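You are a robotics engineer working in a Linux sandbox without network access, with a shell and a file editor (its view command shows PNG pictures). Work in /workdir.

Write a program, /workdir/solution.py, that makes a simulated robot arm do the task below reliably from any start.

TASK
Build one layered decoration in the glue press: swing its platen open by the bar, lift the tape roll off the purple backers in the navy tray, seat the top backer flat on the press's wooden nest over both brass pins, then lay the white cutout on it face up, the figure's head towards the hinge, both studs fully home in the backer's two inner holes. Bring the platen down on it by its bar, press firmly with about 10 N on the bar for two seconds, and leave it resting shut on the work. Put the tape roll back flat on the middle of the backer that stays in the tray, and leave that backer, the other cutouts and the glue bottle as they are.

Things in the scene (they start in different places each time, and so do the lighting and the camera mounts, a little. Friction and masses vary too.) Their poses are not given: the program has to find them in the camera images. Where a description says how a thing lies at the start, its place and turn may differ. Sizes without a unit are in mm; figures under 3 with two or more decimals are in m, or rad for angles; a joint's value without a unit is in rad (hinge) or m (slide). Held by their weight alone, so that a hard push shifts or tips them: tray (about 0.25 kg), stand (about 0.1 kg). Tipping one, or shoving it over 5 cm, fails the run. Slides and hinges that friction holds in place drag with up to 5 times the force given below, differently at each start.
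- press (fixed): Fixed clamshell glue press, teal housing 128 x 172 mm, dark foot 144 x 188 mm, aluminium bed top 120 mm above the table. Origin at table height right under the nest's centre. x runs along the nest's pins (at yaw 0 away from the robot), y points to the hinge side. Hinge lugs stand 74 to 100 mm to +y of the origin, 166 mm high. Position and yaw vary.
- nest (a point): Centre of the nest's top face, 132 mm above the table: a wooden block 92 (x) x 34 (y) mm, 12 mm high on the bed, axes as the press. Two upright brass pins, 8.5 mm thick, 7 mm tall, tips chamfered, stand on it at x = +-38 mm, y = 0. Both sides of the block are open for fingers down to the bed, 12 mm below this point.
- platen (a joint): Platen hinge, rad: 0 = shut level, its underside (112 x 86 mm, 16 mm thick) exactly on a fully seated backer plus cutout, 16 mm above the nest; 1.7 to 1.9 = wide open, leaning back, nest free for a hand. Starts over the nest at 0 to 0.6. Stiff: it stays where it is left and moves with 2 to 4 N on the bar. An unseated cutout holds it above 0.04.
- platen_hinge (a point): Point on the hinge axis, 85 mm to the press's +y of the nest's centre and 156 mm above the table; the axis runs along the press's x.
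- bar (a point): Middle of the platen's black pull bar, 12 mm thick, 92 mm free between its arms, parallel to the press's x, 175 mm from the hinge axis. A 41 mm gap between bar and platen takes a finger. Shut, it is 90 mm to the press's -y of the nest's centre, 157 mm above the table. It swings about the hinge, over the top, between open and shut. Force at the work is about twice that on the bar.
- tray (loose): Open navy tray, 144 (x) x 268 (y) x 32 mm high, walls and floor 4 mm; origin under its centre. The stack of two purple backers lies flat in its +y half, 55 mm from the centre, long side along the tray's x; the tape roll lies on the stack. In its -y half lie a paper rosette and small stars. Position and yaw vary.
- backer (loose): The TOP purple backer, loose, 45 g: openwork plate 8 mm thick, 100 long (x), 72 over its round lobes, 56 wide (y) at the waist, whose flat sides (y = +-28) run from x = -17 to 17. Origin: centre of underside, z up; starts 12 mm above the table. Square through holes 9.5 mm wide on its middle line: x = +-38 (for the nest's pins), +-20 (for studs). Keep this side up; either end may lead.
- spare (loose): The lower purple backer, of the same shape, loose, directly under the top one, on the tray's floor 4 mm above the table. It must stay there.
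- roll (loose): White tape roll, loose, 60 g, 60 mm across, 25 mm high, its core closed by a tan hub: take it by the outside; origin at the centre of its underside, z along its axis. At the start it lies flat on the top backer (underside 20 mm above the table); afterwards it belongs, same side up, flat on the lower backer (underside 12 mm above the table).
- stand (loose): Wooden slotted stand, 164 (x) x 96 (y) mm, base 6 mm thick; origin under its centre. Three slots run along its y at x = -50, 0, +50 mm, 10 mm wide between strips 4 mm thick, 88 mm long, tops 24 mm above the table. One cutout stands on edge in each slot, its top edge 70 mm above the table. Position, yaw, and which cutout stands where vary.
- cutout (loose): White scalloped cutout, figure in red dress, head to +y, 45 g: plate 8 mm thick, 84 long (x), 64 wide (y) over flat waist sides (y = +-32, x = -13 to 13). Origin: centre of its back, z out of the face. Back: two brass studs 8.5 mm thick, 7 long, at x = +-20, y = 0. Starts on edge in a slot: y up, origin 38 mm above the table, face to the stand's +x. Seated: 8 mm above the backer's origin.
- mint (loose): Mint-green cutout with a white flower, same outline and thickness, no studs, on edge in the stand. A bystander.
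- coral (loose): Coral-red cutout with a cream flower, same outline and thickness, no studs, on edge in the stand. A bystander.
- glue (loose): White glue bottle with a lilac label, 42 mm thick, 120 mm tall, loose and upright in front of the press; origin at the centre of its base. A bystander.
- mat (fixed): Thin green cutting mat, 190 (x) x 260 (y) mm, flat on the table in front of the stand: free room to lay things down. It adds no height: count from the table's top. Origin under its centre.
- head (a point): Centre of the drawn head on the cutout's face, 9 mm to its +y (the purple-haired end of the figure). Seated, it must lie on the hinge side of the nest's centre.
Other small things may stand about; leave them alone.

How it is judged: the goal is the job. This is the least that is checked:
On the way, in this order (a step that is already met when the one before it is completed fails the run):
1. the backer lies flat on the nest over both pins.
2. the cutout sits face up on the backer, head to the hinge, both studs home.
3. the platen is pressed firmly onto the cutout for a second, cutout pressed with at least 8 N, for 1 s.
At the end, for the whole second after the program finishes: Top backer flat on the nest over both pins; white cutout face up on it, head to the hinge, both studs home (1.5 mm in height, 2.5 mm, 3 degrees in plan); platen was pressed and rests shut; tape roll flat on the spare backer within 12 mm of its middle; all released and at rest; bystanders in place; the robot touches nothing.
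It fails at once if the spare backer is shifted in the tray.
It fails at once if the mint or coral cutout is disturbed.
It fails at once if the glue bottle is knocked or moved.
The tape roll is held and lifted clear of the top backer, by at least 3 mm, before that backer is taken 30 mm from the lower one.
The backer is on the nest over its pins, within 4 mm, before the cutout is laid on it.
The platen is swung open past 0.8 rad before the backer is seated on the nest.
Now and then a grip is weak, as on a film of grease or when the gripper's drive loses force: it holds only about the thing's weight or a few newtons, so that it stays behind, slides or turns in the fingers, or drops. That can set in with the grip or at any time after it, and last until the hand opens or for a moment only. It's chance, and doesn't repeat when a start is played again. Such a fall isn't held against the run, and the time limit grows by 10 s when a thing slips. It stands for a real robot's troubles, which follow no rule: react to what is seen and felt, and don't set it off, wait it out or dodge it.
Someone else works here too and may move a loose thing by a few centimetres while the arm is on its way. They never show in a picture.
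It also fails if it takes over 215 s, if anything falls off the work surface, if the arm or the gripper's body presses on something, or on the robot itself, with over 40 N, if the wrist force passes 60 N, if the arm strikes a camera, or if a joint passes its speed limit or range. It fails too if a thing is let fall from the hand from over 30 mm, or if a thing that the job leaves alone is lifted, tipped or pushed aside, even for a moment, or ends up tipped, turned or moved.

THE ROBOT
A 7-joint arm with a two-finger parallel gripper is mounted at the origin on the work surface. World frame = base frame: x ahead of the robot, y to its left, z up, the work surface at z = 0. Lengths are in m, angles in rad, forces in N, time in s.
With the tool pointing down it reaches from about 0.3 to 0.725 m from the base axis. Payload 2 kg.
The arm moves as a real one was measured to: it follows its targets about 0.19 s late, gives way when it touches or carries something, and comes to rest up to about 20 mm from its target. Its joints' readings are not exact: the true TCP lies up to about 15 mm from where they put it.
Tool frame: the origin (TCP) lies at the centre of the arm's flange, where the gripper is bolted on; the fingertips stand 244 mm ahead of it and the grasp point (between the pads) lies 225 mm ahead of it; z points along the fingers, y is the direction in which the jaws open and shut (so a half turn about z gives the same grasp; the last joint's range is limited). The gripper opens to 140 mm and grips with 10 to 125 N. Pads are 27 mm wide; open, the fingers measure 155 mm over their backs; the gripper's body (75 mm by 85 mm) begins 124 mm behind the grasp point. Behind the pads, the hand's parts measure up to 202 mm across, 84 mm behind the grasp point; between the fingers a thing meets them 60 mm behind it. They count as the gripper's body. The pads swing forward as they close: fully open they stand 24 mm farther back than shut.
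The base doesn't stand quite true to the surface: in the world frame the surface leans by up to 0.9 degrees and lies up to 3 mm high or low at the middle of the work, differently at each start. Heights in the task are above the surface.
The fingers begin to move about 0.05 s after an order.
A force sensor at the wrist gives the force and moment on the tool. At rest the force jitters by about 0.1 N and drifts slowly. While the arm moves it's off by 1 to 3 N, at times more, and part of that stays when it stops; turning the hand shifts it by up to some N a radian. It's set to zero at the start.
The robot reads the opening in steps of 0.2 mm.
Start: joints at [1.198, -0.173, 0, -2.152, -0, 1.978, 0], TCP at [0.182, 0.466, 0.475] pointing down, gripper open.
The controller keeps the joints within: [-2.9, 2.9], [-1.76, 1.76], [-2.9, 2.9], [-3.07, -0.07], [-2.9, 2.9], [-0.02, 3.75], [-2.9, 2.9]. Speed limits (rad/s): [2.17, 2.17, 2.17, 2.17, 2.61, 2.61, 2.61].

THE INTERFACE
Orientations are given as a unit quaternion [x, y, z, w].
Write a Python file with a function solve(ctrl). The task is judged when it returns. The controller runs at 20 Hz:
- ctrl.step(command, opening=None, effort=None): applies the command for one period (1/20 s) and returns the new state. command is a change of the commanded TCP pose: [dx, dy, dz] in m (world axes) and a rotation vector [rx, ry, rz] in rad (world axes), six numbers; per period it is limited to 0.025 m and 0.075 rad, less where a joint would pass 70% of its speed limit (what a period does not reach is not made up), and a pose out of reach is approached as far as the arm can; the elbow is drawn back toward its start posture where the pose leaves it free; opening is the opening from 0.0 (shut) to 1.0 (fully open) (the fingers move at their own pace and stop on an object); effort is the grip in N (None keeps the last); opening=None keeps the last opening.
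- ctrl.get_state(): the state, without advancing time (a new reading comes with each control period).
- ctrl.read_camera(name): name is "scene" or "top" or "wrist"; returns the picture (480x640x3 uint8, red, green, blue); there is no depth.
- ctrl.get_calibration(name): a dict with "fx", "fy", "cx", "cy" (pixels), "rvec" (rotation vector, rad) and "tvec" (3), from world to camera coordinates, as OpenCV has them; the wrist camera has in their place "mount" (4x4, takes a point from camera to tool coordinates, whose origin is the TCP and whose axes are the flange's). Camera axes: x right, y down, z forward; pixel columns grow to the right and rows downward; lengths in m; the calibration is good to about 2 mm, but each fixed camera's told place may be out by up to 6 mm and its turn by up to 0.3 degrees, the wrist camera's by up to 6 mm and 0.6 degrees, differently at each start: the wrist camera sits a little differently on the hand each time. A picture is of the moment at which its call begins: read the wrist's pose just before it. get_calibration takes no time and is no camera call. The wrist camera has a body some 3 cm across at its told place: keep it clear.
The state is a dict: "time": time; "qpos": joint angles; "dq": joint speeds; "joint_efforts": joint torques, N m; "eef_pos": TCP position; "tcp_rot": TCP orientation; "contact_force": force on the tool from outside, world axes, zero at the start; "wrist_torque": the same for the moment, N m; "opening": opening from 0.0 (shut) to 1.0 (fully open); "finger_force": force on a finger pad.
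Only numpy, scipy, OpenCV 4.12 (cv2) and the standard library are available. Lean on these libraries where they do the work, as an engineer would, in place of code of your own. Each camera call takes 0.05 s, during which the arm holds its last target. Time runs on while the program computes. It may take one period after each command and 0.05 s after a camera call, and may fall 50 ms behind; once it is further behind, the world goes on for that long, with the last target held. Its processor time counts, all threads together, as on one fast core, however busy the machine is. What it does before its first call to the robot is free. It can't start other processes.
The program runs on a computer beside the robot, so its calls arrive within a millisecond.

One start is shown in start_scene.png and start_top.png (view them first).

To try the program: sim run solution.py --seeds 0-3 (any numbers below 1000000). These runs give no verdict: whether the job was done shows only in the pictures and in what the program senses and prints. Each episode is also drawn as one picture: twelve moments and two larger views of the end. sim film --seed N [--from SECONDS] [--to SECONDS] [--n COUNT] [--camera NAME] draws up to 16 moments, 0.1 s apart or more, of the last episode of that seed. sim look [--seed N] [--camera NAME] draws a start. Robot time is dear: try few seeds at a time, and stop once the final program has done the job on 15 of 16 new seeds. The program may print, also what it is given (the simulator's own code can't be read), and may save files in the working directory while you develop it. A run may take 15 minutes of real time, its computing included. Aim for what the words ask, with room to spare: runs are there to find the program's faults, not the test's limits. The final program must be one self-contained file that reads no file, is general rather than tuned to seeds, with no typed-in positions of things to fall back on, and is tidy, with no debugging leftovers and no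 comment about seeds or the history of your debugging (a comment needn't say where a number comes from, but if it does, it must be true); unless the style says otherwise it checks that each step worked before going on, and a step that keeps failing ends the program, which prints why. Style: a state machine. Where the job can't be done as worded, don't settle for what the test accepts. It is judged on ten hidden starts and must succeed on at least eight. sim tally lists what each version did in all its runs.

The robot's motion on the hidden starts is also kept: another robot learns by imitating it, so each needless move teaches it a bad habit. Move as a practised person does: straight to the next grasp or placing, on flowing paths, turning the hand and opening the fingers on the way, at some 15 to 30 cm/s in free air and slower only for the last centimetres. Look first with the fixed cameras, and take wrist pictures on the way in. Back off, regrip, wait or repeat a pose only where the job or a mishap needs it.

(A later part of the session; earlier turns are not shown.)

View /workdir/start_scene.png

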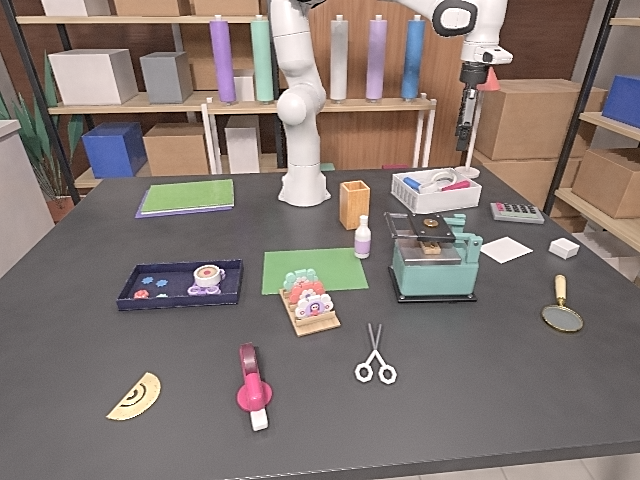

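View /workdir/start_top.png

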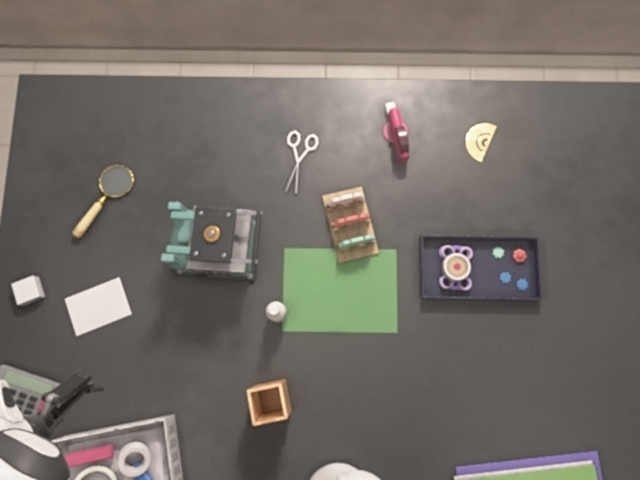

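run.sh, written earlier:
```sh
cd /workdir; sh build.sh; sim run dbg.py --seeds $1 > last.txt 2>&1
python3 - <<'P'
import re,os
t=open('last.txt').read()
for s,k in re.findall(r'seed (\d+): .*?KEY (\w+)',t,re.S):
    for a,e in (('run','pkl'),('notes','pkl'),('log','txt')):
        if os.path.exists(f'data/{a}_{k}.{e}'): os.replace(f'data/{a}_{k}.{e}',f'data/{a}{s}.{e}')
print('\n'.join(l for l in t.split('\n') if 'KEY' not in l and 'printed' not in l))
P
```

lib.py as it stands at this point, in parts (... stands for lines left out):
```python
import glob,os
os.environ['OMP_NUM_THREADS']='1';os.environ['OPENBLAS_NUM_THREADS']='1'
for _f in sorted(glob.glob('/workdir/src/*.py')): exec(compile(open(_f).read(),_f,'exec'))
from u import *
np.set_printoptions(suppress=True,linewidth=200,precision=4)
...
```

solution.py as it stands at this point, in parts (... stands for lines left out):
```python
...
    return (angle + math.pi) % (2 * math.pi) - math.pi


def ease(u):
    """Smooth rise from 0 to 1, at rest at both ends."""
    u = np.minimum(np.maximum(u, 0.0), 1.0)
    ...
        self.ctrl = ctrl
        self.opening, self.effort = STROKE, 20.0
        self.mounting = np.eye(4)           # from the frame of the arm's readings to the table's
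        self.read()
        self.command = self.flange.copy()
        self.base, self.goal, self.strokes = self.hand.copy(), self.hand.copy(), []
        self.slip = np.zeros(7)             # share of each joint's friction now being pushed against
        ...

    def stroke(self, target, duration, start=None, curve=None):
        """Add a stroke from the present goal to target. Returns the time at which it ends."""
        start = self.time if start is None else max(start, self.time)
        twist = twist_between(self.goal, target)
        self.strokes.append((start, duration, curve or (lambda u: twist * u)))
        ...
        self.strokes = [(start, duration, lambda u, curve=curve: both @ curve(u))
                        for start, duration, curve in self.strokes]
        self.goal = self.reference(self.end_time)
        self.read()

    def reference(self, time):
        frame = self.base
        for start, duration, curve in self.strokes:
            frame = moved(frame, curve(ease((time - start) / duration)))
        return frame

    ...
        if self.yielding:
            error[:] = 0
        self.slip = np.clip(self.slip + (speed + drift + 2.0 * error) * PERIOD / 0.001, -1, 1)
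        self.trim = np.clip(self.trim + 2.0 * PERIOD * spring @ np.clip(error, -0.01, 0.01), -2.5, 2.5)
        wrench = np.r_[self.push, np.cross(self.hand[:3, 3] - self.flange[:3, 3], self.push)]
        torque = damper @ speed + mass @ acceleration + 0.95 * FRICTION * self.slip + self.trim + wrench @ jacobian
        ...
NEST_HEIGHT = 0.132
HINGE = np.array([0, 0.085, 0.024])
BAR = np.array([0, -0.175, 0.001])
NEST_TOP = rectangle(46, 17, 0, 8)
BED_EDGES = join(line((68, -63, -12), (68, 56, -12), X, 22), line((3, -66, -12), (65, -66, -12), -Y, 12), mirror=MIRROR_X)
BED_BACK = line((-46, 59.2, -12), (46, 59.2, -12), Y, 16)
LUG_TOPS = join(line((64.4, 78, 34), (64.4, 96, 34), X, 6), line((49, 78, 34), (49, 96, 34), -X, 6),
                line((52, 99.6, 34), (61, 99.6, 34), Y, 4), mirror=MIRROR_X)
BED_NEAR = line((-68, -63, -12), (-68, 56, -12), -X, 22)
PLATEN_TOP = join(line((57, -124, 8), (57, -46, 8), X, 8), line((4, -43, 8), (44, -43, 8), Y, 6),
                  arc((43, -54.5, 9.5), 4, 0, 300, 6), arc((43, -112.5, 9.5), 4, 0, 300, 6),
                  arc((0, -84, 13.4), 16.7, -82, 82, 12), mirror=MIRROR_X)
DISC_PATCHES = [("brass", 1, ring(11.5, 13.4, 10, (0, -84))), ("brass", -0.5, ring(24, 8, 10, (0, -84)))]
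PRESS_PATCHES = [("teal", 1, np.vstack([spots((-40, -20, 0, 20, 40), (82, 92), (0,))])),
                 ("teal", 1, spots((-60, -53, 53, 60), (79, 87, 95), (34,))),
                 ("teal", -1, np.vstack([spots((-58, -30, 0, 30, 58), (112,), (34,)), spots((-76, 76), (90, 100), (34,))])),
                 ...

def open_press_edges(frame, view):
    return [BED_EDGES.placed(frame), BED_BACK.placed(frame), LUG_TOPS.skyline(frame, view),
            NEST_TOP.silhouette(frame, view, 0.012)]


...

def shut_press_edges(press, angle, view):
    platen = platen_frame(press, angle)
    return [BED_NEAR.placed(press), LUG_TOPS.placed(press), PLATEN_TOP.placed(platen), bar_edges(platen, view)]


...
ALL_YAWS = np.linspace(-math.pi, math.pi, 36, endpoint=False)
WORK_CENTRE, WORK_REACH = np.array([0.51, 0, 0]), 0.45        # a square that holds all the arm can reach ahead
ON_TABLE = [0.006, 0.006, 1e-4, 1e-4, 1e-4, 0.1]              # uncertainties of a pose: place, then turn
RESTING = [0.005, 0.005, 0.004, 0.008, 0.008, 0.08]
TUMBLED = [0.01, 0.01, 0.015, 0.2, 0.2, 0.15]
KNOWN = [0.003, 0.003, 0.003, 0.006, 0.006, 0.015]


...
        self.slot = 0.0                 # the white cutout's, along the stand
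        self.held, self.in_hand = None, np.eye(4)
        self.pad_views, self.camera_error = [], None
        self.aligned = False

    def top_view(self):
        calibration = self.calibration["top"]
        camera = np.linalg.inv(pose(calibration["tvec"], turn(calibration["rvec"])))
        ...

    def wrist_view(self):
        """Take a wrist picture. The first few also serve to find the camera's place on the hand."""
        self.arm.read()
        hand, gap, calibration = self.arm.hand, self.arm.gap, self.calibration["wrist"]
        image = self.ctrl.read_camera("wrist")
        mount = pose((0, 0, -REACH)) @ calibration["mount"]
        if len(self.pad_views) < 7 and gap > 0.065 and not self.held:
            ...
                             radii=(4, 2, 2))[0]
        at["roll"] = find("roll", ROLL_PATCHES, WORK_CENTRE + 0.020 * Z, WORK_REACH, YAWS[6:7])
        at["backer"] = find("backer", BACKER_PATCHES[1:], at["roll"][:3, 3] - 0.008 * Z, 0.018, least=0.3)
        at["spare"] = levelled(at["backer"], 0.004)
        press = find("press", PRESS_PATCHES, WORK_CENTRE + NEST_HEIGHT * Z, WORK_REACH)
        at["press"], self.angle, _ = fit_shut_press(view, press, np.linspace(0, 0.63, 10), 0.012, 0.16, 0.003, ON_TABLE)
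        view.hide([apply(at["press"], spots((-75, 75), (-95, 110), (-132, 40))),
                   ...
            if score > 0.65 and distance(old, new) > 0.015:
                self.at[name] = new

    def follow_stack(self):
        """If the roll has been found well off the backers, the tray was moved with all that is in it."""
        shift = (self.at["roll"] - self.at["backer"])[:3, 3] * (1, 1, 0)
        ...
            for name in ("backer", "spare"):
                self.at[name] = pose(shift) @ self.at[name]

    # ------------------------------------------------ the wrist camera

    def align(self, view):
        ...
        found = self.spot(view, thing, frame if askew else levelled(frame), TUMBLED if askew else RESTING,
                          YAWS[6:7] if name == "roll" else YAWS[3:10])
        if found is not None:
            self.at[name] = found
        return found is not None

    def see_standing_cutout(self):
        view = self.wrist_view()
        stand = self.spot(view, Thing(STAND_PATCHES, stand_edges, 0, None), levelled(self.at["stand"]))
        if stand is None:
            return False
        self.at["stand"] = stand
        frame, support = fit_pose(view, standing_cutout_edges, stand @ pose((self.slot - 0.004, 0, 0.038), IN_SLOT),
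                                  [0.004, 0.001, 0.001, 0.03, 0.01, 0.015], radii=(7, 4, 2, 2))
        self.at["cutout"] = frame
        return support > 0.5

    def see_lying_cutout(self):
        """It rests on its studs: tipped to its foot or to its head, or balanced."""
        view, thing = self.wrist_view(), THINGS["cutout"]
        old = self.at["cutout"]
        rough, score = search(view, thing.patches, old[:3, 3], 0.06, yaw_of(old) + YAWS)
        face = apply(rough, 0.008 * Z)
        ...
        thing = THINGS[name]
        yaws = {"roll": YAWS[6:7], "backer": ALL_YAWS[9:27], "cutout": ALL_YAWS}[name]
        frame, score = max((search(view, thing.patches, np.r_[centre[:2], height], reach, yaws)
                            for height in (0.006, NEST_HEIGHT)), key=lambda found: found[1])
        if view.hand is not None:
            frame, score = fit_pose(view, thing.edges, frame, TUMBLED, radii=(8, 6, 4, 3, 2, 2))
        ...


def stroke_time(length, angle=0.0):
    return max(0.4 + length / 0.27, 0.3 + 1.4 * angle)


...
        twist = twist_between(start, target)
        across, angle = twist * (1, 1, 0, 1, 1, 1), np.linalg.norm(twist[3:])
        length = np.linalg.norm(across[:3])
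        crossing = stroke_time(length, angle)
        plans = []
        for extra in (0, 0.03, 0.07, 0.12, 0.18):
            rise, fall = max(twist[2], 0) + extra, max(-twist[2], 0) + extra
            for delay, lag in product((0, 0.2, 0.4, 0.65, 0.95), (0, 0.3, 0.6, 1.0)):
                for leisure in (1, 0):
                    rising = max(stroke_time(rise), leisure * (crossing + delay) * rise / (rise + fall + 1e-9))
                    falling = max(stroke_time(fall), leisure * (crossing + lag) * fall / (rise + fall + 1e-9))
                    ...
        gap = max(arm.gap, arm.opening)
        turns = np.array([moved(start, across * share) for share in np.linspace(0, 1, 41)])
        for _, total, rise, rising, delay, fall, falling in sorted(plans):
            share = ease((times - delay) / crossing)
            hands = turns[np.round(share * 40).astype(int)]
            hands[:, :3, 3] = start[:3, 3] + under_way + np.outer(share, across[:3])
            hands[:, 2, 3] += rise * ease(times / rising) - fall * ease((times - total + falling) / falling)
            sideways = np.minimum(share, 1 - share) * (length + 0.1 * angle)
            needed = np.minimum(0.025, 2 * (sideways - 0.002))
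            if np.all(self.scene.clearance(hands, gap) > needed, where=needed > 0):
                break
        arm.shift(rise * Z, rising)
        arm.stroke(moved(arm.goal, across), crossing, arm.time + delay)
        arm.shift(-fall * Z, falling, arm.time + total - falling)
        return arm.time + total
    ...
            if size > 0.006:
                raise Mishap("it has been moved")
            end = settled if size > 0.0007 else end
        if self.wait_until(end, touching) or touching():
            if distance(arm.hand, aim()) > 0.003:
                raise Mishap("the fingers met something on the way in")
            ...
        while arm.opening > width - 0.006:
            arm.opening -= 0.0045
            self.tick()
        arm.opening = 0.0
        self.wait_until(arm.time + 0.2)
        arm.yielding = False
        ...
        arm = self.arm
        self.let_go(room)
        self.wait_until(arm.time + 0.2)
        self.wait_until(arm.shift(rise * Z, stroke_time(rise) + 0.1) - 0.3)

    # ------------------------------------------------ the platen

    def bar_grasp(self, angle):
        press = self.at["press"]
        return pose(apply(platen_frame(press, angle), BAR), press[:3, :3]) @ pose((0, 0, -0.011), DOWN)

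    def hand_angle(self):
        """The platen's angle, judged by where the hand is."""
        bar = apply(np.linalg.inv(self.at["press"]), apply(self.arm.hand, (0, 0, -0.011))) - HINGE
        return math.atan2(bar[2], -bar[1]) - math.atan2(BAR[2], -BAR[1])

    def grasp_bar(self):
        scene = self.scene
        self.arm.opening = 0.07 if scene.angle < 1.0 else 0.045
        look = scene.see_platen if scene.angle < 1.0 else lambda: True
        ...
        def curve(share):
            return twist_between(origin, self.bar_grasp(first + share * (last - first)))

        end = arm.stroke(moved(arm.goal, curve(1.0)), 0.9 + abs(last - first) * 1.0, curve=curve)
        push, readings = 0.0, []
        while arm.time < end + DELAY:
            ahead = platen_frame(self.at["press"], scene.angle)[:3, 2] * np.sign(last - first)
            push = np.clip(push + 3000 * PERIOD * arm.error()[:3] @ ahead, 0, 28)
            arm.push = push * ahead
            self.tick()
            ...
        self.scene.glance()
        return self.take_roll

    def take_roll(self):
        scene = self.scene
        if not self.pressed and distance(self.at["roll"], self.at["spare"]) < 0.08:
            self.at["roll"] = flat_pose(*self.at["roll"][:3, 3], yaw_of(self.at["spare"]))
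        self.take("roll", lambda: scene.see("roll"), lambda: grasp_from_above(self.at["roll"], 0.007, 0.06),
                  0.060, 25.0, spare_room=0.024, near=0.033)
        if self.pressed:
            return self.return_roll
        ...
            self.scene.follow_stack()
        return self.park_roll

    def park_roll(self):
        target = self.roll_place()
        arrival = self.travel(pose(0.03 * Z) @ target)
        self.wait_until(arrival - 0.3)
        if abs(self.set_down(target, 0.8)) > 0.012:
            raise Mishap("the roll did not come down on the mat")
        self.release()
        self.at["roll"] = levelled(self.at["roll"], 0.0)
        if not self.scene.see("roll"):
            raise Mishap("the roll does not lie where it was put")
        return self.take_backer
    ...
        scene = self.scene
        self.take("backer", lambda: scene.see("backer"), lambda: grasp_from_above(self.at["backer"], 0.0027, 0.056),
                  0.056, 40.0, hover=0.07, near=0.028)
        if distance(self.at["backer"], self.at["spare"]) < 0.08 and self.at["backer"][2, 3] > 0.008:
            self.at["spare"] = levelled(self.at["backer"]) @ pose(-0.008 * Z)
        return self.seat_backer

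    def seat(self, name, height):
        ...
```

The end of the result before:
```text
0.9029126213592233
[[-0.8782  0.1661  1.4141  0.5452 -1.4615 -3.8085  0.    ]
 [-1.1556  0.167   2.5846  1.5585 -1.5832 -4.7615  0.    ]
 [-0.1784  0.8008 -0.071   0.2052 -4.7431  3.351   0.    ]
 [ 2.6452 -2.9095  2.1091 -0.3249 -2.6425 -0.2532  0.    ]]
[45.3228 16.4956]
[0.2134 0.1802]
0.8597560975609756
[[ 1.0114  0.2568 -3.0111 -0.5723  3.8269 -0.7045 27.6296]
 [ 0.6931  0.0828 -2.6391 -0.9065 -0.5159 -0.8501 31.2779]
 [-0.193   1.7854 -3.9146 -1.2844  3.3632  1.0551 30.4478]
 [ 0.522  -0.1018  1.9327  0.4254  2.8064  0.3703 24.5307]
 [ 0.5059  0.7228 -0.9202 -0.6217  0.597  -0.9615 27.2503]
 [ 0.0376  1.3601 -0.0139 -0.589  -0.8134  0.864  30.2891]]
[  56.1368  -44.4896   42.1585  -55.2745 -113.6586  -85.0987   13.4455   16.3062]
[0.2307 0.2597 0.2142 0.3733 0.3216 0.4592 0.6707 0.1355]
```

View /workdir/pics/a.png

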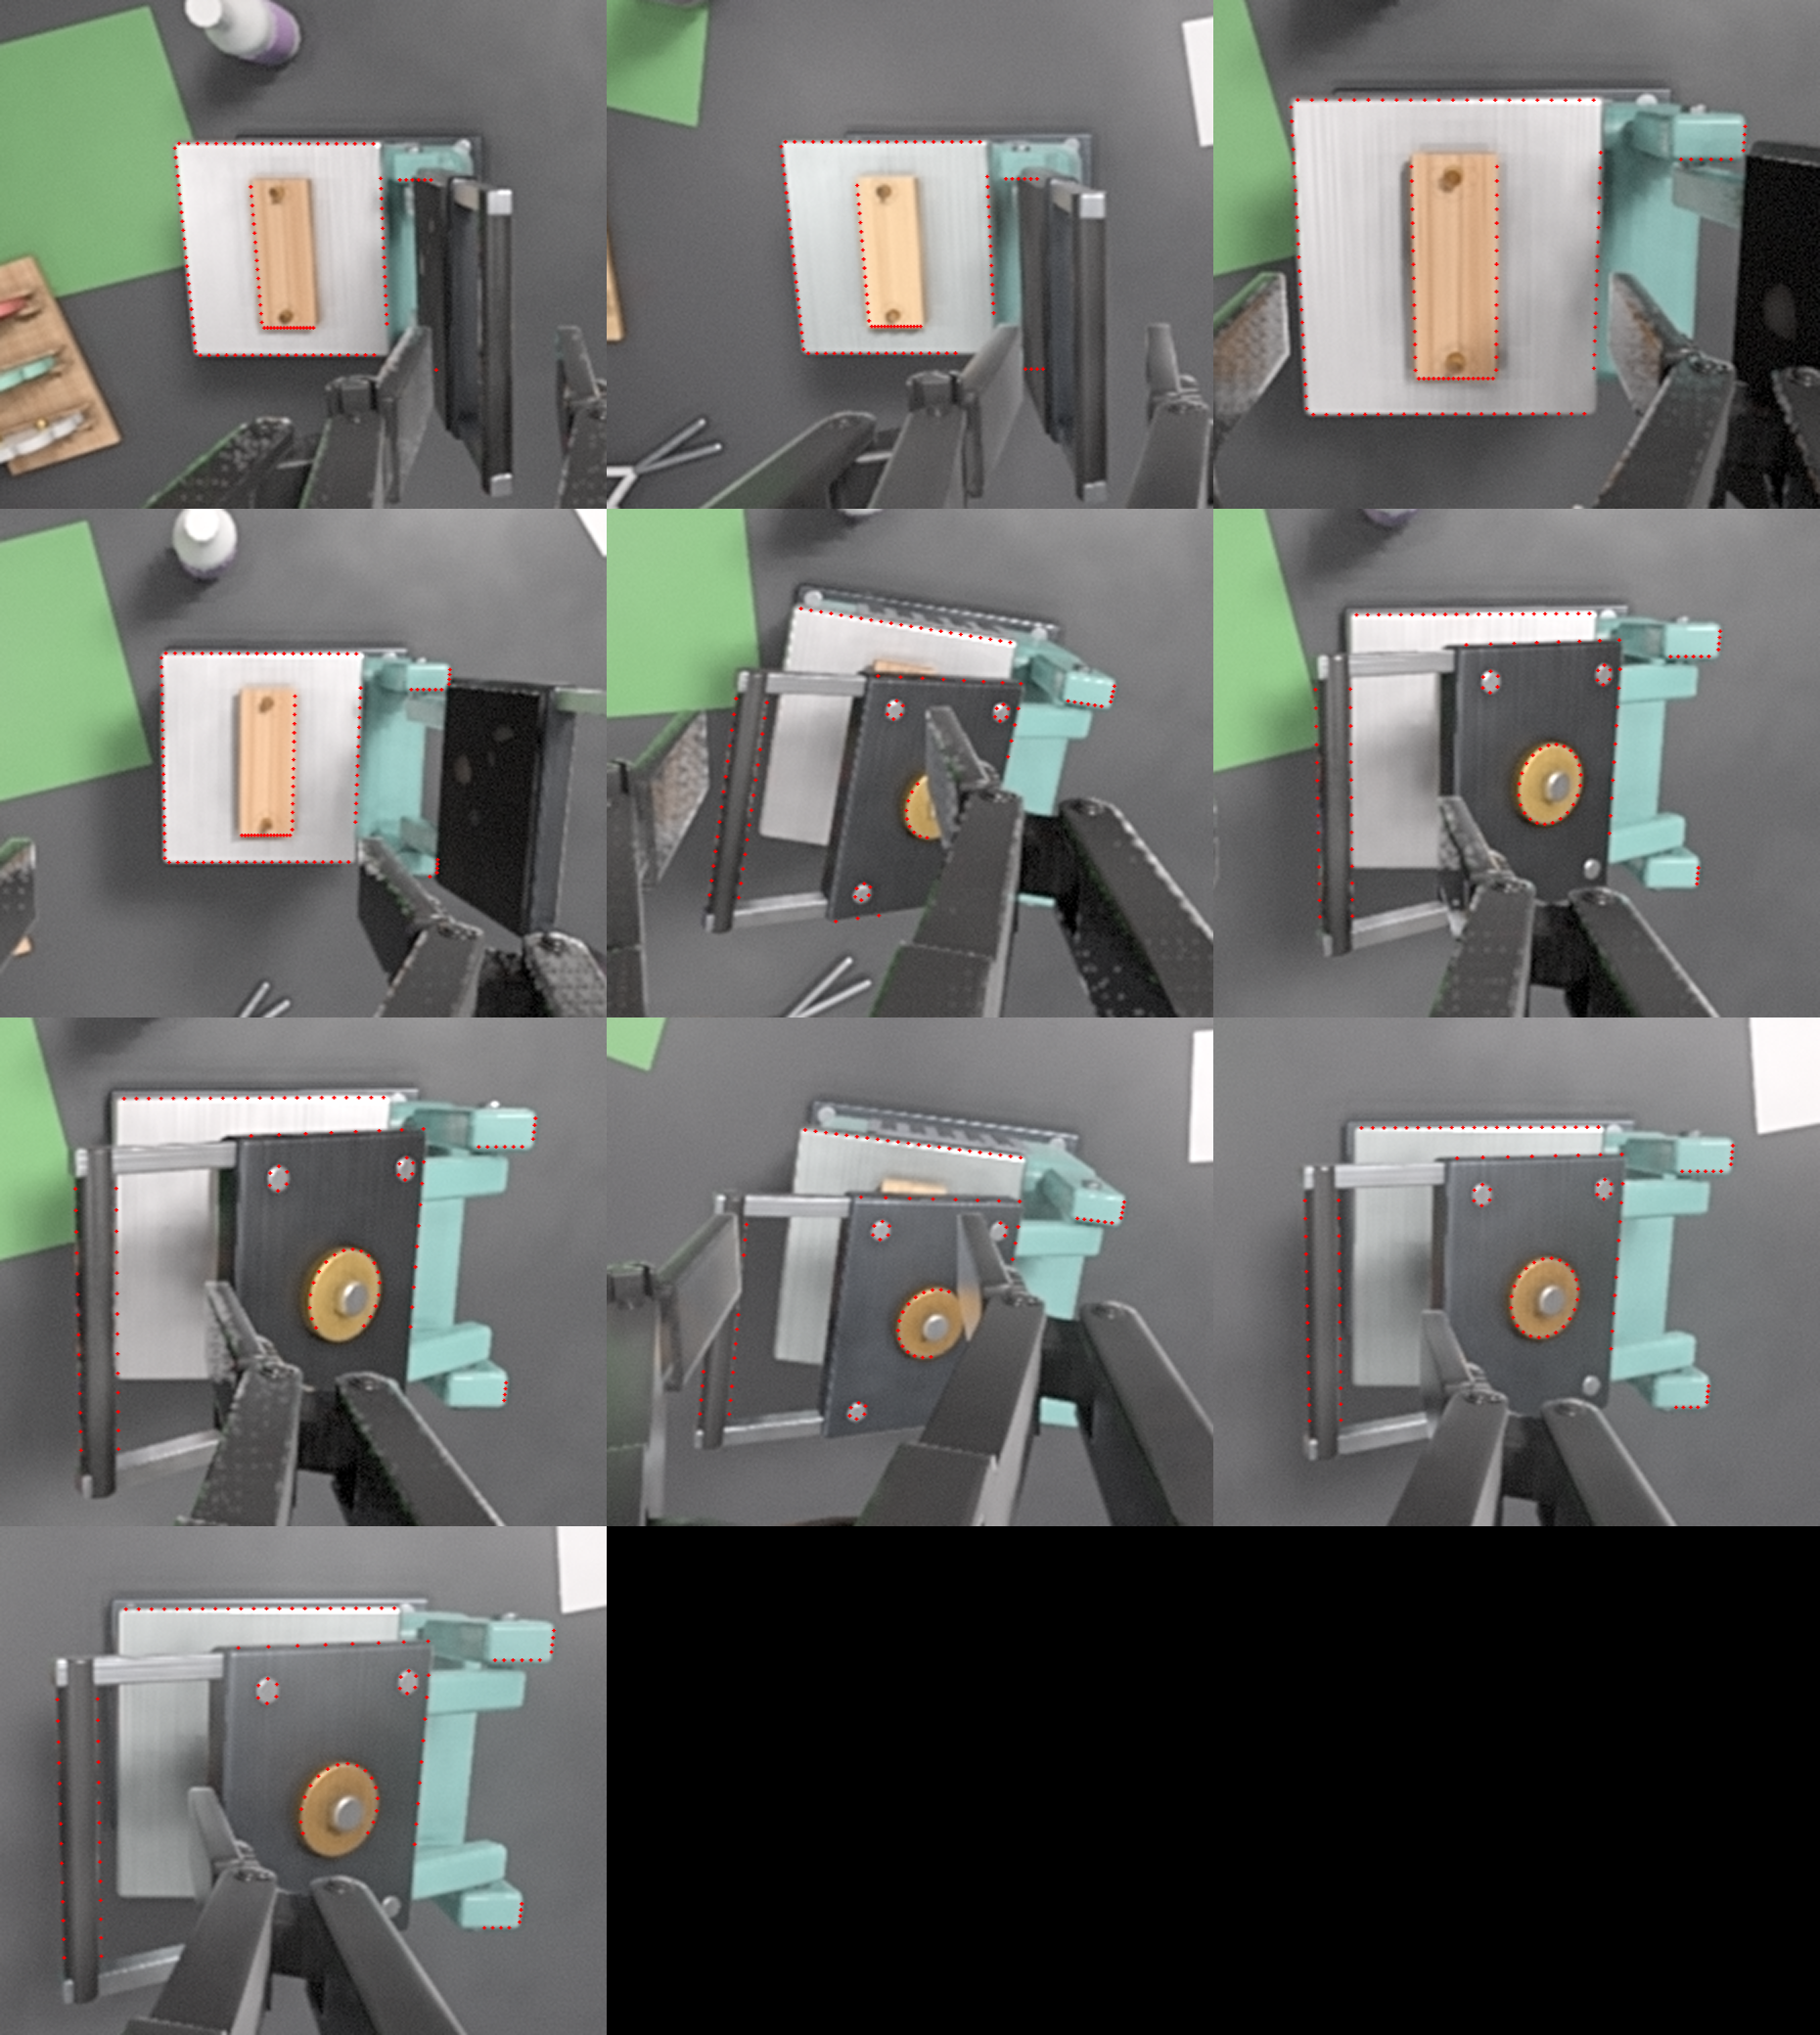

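```bash
cd /workdir; cat > ed.py <<'E'
import glob
def rep(a,b,n=1):
    fs=[f for f in glob.glob('/workdir/src/*.py') if a in open(f).read()]
    assert len(fs)==1,(len(fs),a)
    s=open(fs[0]).read(); assert n==0 or s.count(a)==n,(s.count(a),a); open(fs[0],'w').write(s.replace(a,b))
def between(a,b,new):
    fs=[f for f in glob.glob('/workdir/src/*.py') if a in open(f).read()]
    assert len(fs)==1,(len(fs),a)
    s=open(fs[0]).read(); assert s.count(a)==1,a; i=s.index(a); j=s.index(b,i); open(fs[0],'w').write(s[:i]+new+s[j:])
E
python3 - <<'E'
from ed import *
rep("rectangle(46, 17, 0, 8)","rectangle(45.4, 16.6, 0, 8)")
between("PLATEN_TOP =","PRESS_PATCHES",'''PLATEN_TOP = join(line((56, -124, 8), (56, -47, 8), X, 8), line((4, -44.3, 8), (44, -44.3, 8), Y, 6),
                  arc((42.2, -55.3, 9.5), 4, 0, 300, 6), arc((42.2, -113.7, 9.5), 4, 0, 300, 6),
                  arc((0, -85, 13.4), 16.3, -82, 82, 12), mirror=MIRROR_X)
''')
rep("NEST_TOP.silhouette(frame, view, 0.012)","NEST_TOP.placed(frame)")
rep("LUG_TOPS.placed(press), PLATEN","LUG_TOPS.skyline(press, view), PLATEN")
between("def ease(u):","X, Y, Z =",'''def ease(time, duration):
    """The share of a stroke that is done: speed up smoothly, cruise, slow down smoothly."""
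    ramp = min(0.4 * duration, 0.55)

    def run_up(t):
        t = np.maximum(t, 0.0)
        within = np.minimum(t, ramp)
        return t - within / 2 - ramp / (2 * math.pi) * np.sin(math.pi * within / ramp)

    return (run_up(time) - run_up(time - duration + ramp)) / (duration - ramp)


''')
rep("ease((time - start) / duration)","ease(time - start, duration)")
rep("ease((times - delay) / crossing)","ease(times - delay, crossing)")
rep("ease(times / rising) - fall * ease((times - total + falling) / falling)","ease(times, rising) - fall * ease(times - total + falling, falling)")
rep("max(0.4 + length / 0.27, 0.3 + 1.4 * angle)","max(0.45 + length / 0.29, 0.45 + angle / 0.95)")
rep("crossing = stroke_time(length, angle)","crossing = stroke_time(math.hypot(length, 0.9 * twist[2]) if length > abs(twist[2]) else 1.35 * length, angle)")
rep("for leisure in (1, 0):","for leisure in (1, 0.7, 0):")
rep("        arm.shift(rise * Z, rising)\n","        arm.read()\n        arm.shift(rise * Z, rising)\n")
rep("        start = self.time if start is None","        self.read()\n        start = self.time if start is None")
rep("-2.5, 2.5)","-6, 6)")
rep("RESTING = [0.005, 0.005, 0.004,","RESTING = [0.005, 0.005, 0.008,")
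rep("KNOWN = [0.003, 0.003, 0.003,","KNOWN = [0.004, 0.004, 0.005,")
between("    def follow_stack","    # ------------------------------------------------ the wrist","")
rep("        self.aligned = False\n","        self.aligned = False\n        self.stacked = True             # the top backer has not left the spare\n")
rep('''            self.at[name] = found
        return found is not None
''','''            self.at[name] = found
            if name == "backer" and self.stacked:
                self.at["spare"] = levelled(found) @ pose(-0.008 * Z)
        return found is not None

    def see_roll(self):
        """Look at the roll, and at what shows of the backers if it lies on them."""
        view, at = self.wrist_view(), self.at
        if not self.see("roll", view):
            return False
        view.hide([apply(at["roll"], THINGS["roll"].body)])
        if self.stacked and distance(at["roll"], at["backer"]) < 0.07 and self.see("backer", view):
            if distance(at["roll"], at["backer"]) < 0.03:
                sight = at["roll"][:3, 3] + 0.025 * Z - view.camera[:3, 3]
                place = at["roll"][:3, 3] + sight * (at["backer"][2, 3] + 0.008 - at["roll"][2, 3]) / sight[2]
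                at["roll"] = flat_pose(*place, yaw_of(at["backer"]))
        return True
''')
rep("for height in (0.006, NEST_HEIGHT)","for height in (self.at[\"mat\"][2, 3] + 0.004, self.at[\"press\"][2, 3])")
between("    def take_roll(self):","    def park_roll",'''    def take_roll(self):
        self.take("roll", self.scene.see_roll, lambda: grasp_from_above(self.at["roll"], 0.007, 0.06),
                  0.060, 25.0, spare_room=0.022, near=0.033)
        return self.return_roll if self.pressed else self.park_roll

''')
rep('''        at["spare"] = levelled(at["backer"], 0.004)
''','''        at["roll"][:3, :3] = at["backer"][:3, :3]
        at["spare"] = levelled(at["backer"], 0.004)
''')
rep('''        self.release()
        self.at["roll"] = levelled(self.at["roll"], 0.0)
''','''        self.release()
        self.at["mat"] = levelled(self.at["mat"], self.at["roll"][2, 3])
''')
between('''        if distance(self.at["backer"], self.at["spare"]) < 0.08''',"        return self.seat_backer","        scene.stacked = False\n")
between("        if self.wait_until(end, touching) or touching():","        arm.opening = 0.0",'''        def there():
            return touching() or arm.time >= end and np.linalg.norm(arm.error()[:3]) < 0.0012

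        if not there():
            self.wait_until(end + 1.0, there)
        if distance(arm.hand, aim()) > 0.003:
            raise Mishap("the fingers did not get into place")
        if touching():
            arm.restart(backed_off(arm.hand, 0.0005))
        arm.zero_force()
        arm.effort, arm.yielding = effort, True
        while arm.opening > width - 0.006:
            arm.opening -= 0.01 if arm.opening > width + 0.02 else 0.005
            self.tick()
''')
rep("self.wait_until(arm.shift(rise * Z, stroke_time(rise) + 0.1) - 0.3)","self.wait_until(arm.stroke(backed_off(arm.goal, rise), stroke_time(rise) + 0.1) - 0.3)")
between("    def bar_grasp(self, angle):","    def hand_angle",'''    def bar_grasp(self, angle):
        """The hand leans back as the platen opens, which keeps the open bar well within reach."""
        press = self.at["press"]
        leaning = press[:3, :3] @ turn((0.25 * angle, 0, 0))
        return pose(apply(platen_frame(press, angle), BAR), leaning) @ pose((0, 0, -0.011), DOWN)

''')
rep("push = np.clip(push + 3000 * PERIOD * arm.error()[:3] @ ahead, 0, 28)","lag = arm.error()[:3] @ ahead\n            push = np.clip(push + 0.3 * (0.9 * (-arm.force @ ahead) + 150 * lag - push), 0, 28)")
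rep("0.9 + abs(last - first) * 1.0, curve","0.9 + abs(last - first) * 1.1, curve")
E
time sh run.sh 0-1; cat data/log0.txt
```

```text
seed 0: ran (64.83 s, 0.28 s of it while the program computed)
  peaks (forces smoothed over 0.04 s; joint_speed as a share of its limit): {'wrist_N': 15.27, 'joint_speed': 0.71}
    'return roll' failed at 56.6 s: the roll is off the middle.
    Done in 63.3 s.
seed 1: ran (51.55 s, 0.85 s of it while the program computed)
  peaks (forces smoothed over 0.04 s; joint_speed as a share of its limit): {'wrist_N': 10.74, 'joint_speed': 0.35}
    'draw cutout' failed at 28.8 s: the target cannot be made out from close by.
    'find cutout' failed at 32.8 s: the cutout is not to be found right side up.
    'find cutout' failed at 38.5 s: the cutout is not to be found right side up.
    'find cutout' failed at 44.2 s: the cutout is not to be found right side up.
    Giving up: 'find cutout' keeps failing: the cutout is not to be found right side up.
seed 0 drawn, picture: /workdir/pics/film_18_0.png
seed 1 drawn, picture: /workdir/pics/film_18_1.png
2 run

  0.00 STATE survey
  0.10 stand 0.889
  0.10 slot [ 73.75  -17.5     9.625]
  0.10 mat 0.889
  0.16 roll 0.943
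  0.16 backer 0.753
  0.16 press 0.837
  0.26 glue bottle 1.000
  0.26 survey [546.2 218.4 132.0 | 0.000 0.000 -0.253] 0.486 0.050 [393.6 208.1 0.0 | 0.000 0.000 0.000]
  0.26 STATE open_platen
  0.26 travel [2.09 0.07 2.09 0.   2.09 0.   0.45]
  1.96 align 0.917 [ 0.004 -0.01   0.013 -0.006 -0.019 -0.019]
  1.96 platen 0.912 [544.6 217.8 132.4 | 0.000 0.002 -0.236] 0.494
  2.81 platen 0.897 [544.9 217.3 129.0 | -0.000 0.004 -0.246] 0.500
  3.41 platen 0.850 [544.7 219.3 128.0 | -0.000 0.002 -0.245] 0.496
  4.51 grip 9.600 42.171 [-0.2 -0.   0.1] [ 0.4  0.3 -0.1  0.5 -0.9  0.4]
  6.96 opened 1.808 [-0.1  4.4  8.1  7.4  6.2  6.2  5.7  6.2  5.7  4.7]
  7.96 nest 0.910 [541.4 219.4 130.8 | 0.000 -0.001 -0.250]
  8.01 STATE take_roll
  8.01 travel [2.54 0.   0.45 0.   2.54 0.27 2.54]
 10.16 spot 1.000 [594.6 -232.3 19.4 | -0.000 0.000 -0.100] 0.778
 10.16 spot 0.463 [587.9 -229.4 17.1 | -0.000 -0.000 -0.141] 0.676
 10.76 spot 0.893 [596.0 -232.3 14.6 | -0.000 0.001 -0.100] 0.990
 10.76 spot 0.919 [593.9 -233.0 3.9 | -0.000 0.002 -0.120] 0.810
 11.36 spot 0.921 [596.6 -231.7 12.6 | -0.000 0.000 -0.120] 1.000
 11.36 spot 0.931 [594.1 -232.3 3.4 | -0.001 0.002 -0.122] 0.785
 12.01 spot 0.908 [596.9 -231.2 11.4 | -0.001 0.000 -0.122] 1.000
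 12.01 spot 0.920 [594.1 -231.7 3.4 | -0.001 0.003 -0.121] 0.755
 12.86 grip 58.400 25.661 [0.1 0.5 1.9] [ 0.3  0.1 -0.1  0.7 -1.1  0.1]
 12.86 STATE park_roll
 12.86 roll place [449.8 -93.1 7.8 | -3.141 -0.001 -0.120] 0.035
 12.86 travel [1.35 0.14 0.93 0.2  1.15 0.12 0.86]
 15.01 down -6.200 [-0.5  0.5  3.3]
 15.71 spot 0.908 [449.9 -93.8 -6.1 | -0.001 0.000 -0.121] 0.996
 15.71 STATE take_backer
 15.71 travel [1.15 0.06 0.75 0.   1.15 0.03 0.55]
 16.46 spot 0.384 [589.4 -227.8 6.6 | -0.000 -0.001 -0.148] 0.737
 16.91 spot 0.956 [594.1 -233.7 3.5 | -0.000 0.001 -0.121] 1.000
 17.51 spot 0.930 [594.1 -232.8 3.4 | -0.001 0.002 -0.121] 0.953
 18.11 spot 0.957 [594.1 -231.7 3.1 | -0.002 0.002 -0.119] 0.845
 18.96 grip 53.600 40.068 [-0.1  0.1  1.6] [ 0.7 -0.1  0.3 -0.5 -2.1  1.3]
 18.96 STATE seat_backer
 18.96 travel [2.31 0.18 1.06 0.2  2.11 0.   0.45]
 20.91 held 0.879 [-0.2 0.5 -4.3 | -0.002 0.002 -0.002]
 20.91 nest 0.791 [544.4 220.5 128.0 | -0.001 -0.001 -0.246]
 21.51 held 0.853 [-0.6 0.4 -3.4 | -0.002 -0.000 0.001]
 21.51 nest 0.879 [544.9 222.2 128.6 | 0.000 0.001 -0.239]
 22.36 down 8.900 [-1.4 -1.1  8.8]
 22.96 held 0.802 [0.0 0.4 -4.6 | -0.002 -0.001 -0.001]
 22.96 nest 0.893 [544.6 222.9 128.7 | 0.000 0.000 -0.238]
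 23.81 down 1.300 [-1.7 -0.9  4. ]
 24.51 nest 0.875 [544.7 222.4 129.3 | 0.001 -0.002 -0.239]
 24.51 seated 0.950 [-0.0 -0.3 0.1 | -0.003 -0.005 -0.001]
 24.56 STATE draw_cutout
 24.56 travel [1.5  0.07 0.69 0.   1.5  0.13 0.97]
 25.66 spot 0.920 [594.8 -62.1 -5.8 | -0.001 0.000 0.073] 0.935
 25.66 standing 0.808 [45.9 1.3 38.0 | -0.003 0.000 0.001]
 26.31 spot 0.975 [594.6 -59.4 -8.2 | -0.001 0.000 0.074] 1.000
 26.31 standing 0.758 [46.0 1.2 38.2 | -0.009 0.001 0.004]
 27.01 spot 0.950 [594.4 -57.8 -8.3 | -0.001 -0.000 0.077] 0.984
 27.01 standing 0.742 [46.0 1.0 38.2 | -0.010 0.006 0.001]
 28.21 grip 82.100 21.125 [-0.1  0.1 -0.7] [ 1.3  0.9  0.6  1.7 -1.9  0.1]
 28.21 STATE lay_cutout
 28.21 lay place [425.0 23.1 -6.2 | 0.000 0.000 0.600] 0.026
 28.26 travel [2.06 0.14 1.12 0.4  1.66 0.12 0.86]
 30.86 down 18.200 [-0.2 -0.2  7. ]
 31.46 STATE take_cutout
 31.46 travel [2.23 0.01 2.23 0.   2.23 0.   0.45]
 33.31 lying 0.441 [420.4 25.5 3.0 | 0.231 0.020 0.715] 0.927 [np.float64(0.44), np.float64(0.28), np.float64(0.32)]
 33.76 lying 0.720 [420.2 24.7 1.3 | -0.000 -0.000 0.638] 0.932 [np.float64(0.49), np.float64(0.35), np.float64(0.72)]
 34.56 lying 0.888 [421.5 26.0 4.5 | 0.000 -0.004 0.607] 0.939 [np.float64(0.62), np.float64(0.61), np.float64(0.89)]
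 35.11 lying 0.869 [421.3 26.2 4.9 | 0.005 -0.003 0.607] 0.926 [np.float64(0.62), np.float64(0.61), np.float64(0.87)]
 35.71 lying 0.252 [421.1 28.5 5.2 | 0.233 -0.000 0.409] 0.911 [np.float64(0.25), np.float64(0.21), np.float64(0.24)]
 36.26 grip 61.100 40.416 [-0.2 -0.1  1.8] [ 0.9  0.   0.7  0.6 -3.3 -0.3]
 36.26 STATE seat_cutout
 36.26 travel [1.83 0.18 1.08 0.4  1.43 0.   0.45]
 37.71 held 0.803 [0.1 0.5 -4.3 | 0.002 0.004 -0.001]
 37.71 nest 0.958 [545.0 220.2 129.5 | 0.000 0.002 -0.239]
 38.26 held 0.760 [0.4 0.5 -5.0 | 0.005 0.002 -0.002]
 38.26 nest 0.898 [544.9 222.1 129.0 | 0.000 0.001 -0.239]
 39.36 down 2.500 [-2.9 -0.8  8.2]
 40.06 nest 0.986 [544.8 222.1 129.4 | 0.001 -0.001 -0.240]
 40.06 seated 0.743 [0.1 -0.1 2.5 | 0.017 -0.010 0.001]
 40.06 STATE press
 40.06 travel [1.38 0.16 1.   0.4  0.98 0.   0.45]
 42.76 grip 9.600 41.915 [-0.6 -0.1  1.9] [ 0.7  1.7  0.9  5.8 -2.3 -2.9]
 45.76 closed 0.014 [[1.82, -0.46], [1.82, 2.0], [1.77, 5.89], [1.64, 6.74], [1.45, 5.87], [1.29, 5.35], [1.15, 5.35], [0.99, 5.61], [0.82, 4.35], [0.66, 4.3], [0.51, 4.29], [0.36, 4.57], [0.2, 4.55], [0.07, 3.86], [0.02, 3.73]] 4.489
 48.06 pressed 0.001 [-2.  -0.7 14.5] 11.538
 49.06 platen 0.825 [545.2 221.2 127.4 | -0.000 0.003 -0.239] 0.000
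 49.11 STATE take_roll
 49.11 travel [1.35 0.   0.45 0.   1.35 0.12 0.95]
 50.11 spot 0.986 [449.8 -94.9 -1.5 | -0.001 -0.000 -0.121] 0.997
 50.76 spot 1.000 [449.6 -93.9 -4.6 | -0.001 0.001 -0.121] 1.000
 51.41 spot 0.934 [449.8 -92.9 -6.2 | -0.001 0.000 -0.121] 0.978
 52.26 grip 58.400 25.789 [-0.7 -0.1  1.8] [ 0.5 -0.1  0.1  0.2 -2.5  1.1]
 52.26 STATE return_roll
 52.26 travel [1.42 0.11 0.99 0.2  1.22 0.   0.45]
 53.36 held 0.954 [0.1 0.6 -8.2 | -0.003 0.002 -0.001]
 53.36 spot 0.556 [590.6 -208.1 -7.9 | 0.000 0.000 -0.095] 0.315
 55.06 down 3.700 [-1.1  0.3  3.2]
 56.26 spot 0.987 [591.7 -211.3 6.0 | -0.000 0.000 -0.096] 1.000
 56.26 spot 0.990 [592.0 -231.0 -4.0 | -0.001 0.000 -0.096] 0.694
 56.26 final [-2.2 19.6 10.0 | 0.000 -0.000 0.000]
 56.56 STATE find_roll
 56.56 travel [0.62 0.05 0.62 0.   0.55 0.   0.45]
 57.36 look_for 0.947 [590.6 -213.5 8.8 | -0.028 0.024 -0.000]
 57.36 STATE take_roll
 57.36 travel [0.63 0.   0.45 0.   0.49 0.05 0.63]
 57.61 spot 0.961 [591.0 -212.8 9.0 | -0.000 0.000 -0.000] 0.998
 58.26 spot 0.960 [591.7 -210.4 6.0 | -0.001 0.001 -0.000] 0.996
 58.91 spot 0.920 [592.2 -209.2 4.0 | -0.001 -0.000 -0.000] 0.994
 60.01 grip 58.400 25.549 [-0.   0.1  1.8] [ 0.  -0.5  0.3 -0.5 -1.   0.6]
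 60.01 STATE return_roll
 60.01 travel [0.8  0.1  0.8  0.2  0.55 0.   0.45]
 60.46 held 0.969 [0.2 0.7 -8.5 | -0.001 0.003 -0.001]
 60.46 spot 1.000 [592.1 -229.5 -3.7 | 0.000 0.001 -0.098] 0.543
 62.16 down -0.900 [-0.4  1.   3.3]
 63.36 spot 0.947 [592.6 -232.6 6.9 | -0.001 0.000 -0.097] 1.000
 63.36 spot 1.000 [591.9 -231.4 -4.8 | -0.000 0.001 -0.097] 0.759
 63.36 final [0.8 -1.1 11.6 | -0.000 -0.001 -0.000]

real	4m28.975s
user	0m0.166s
sys	0m0.110s
```

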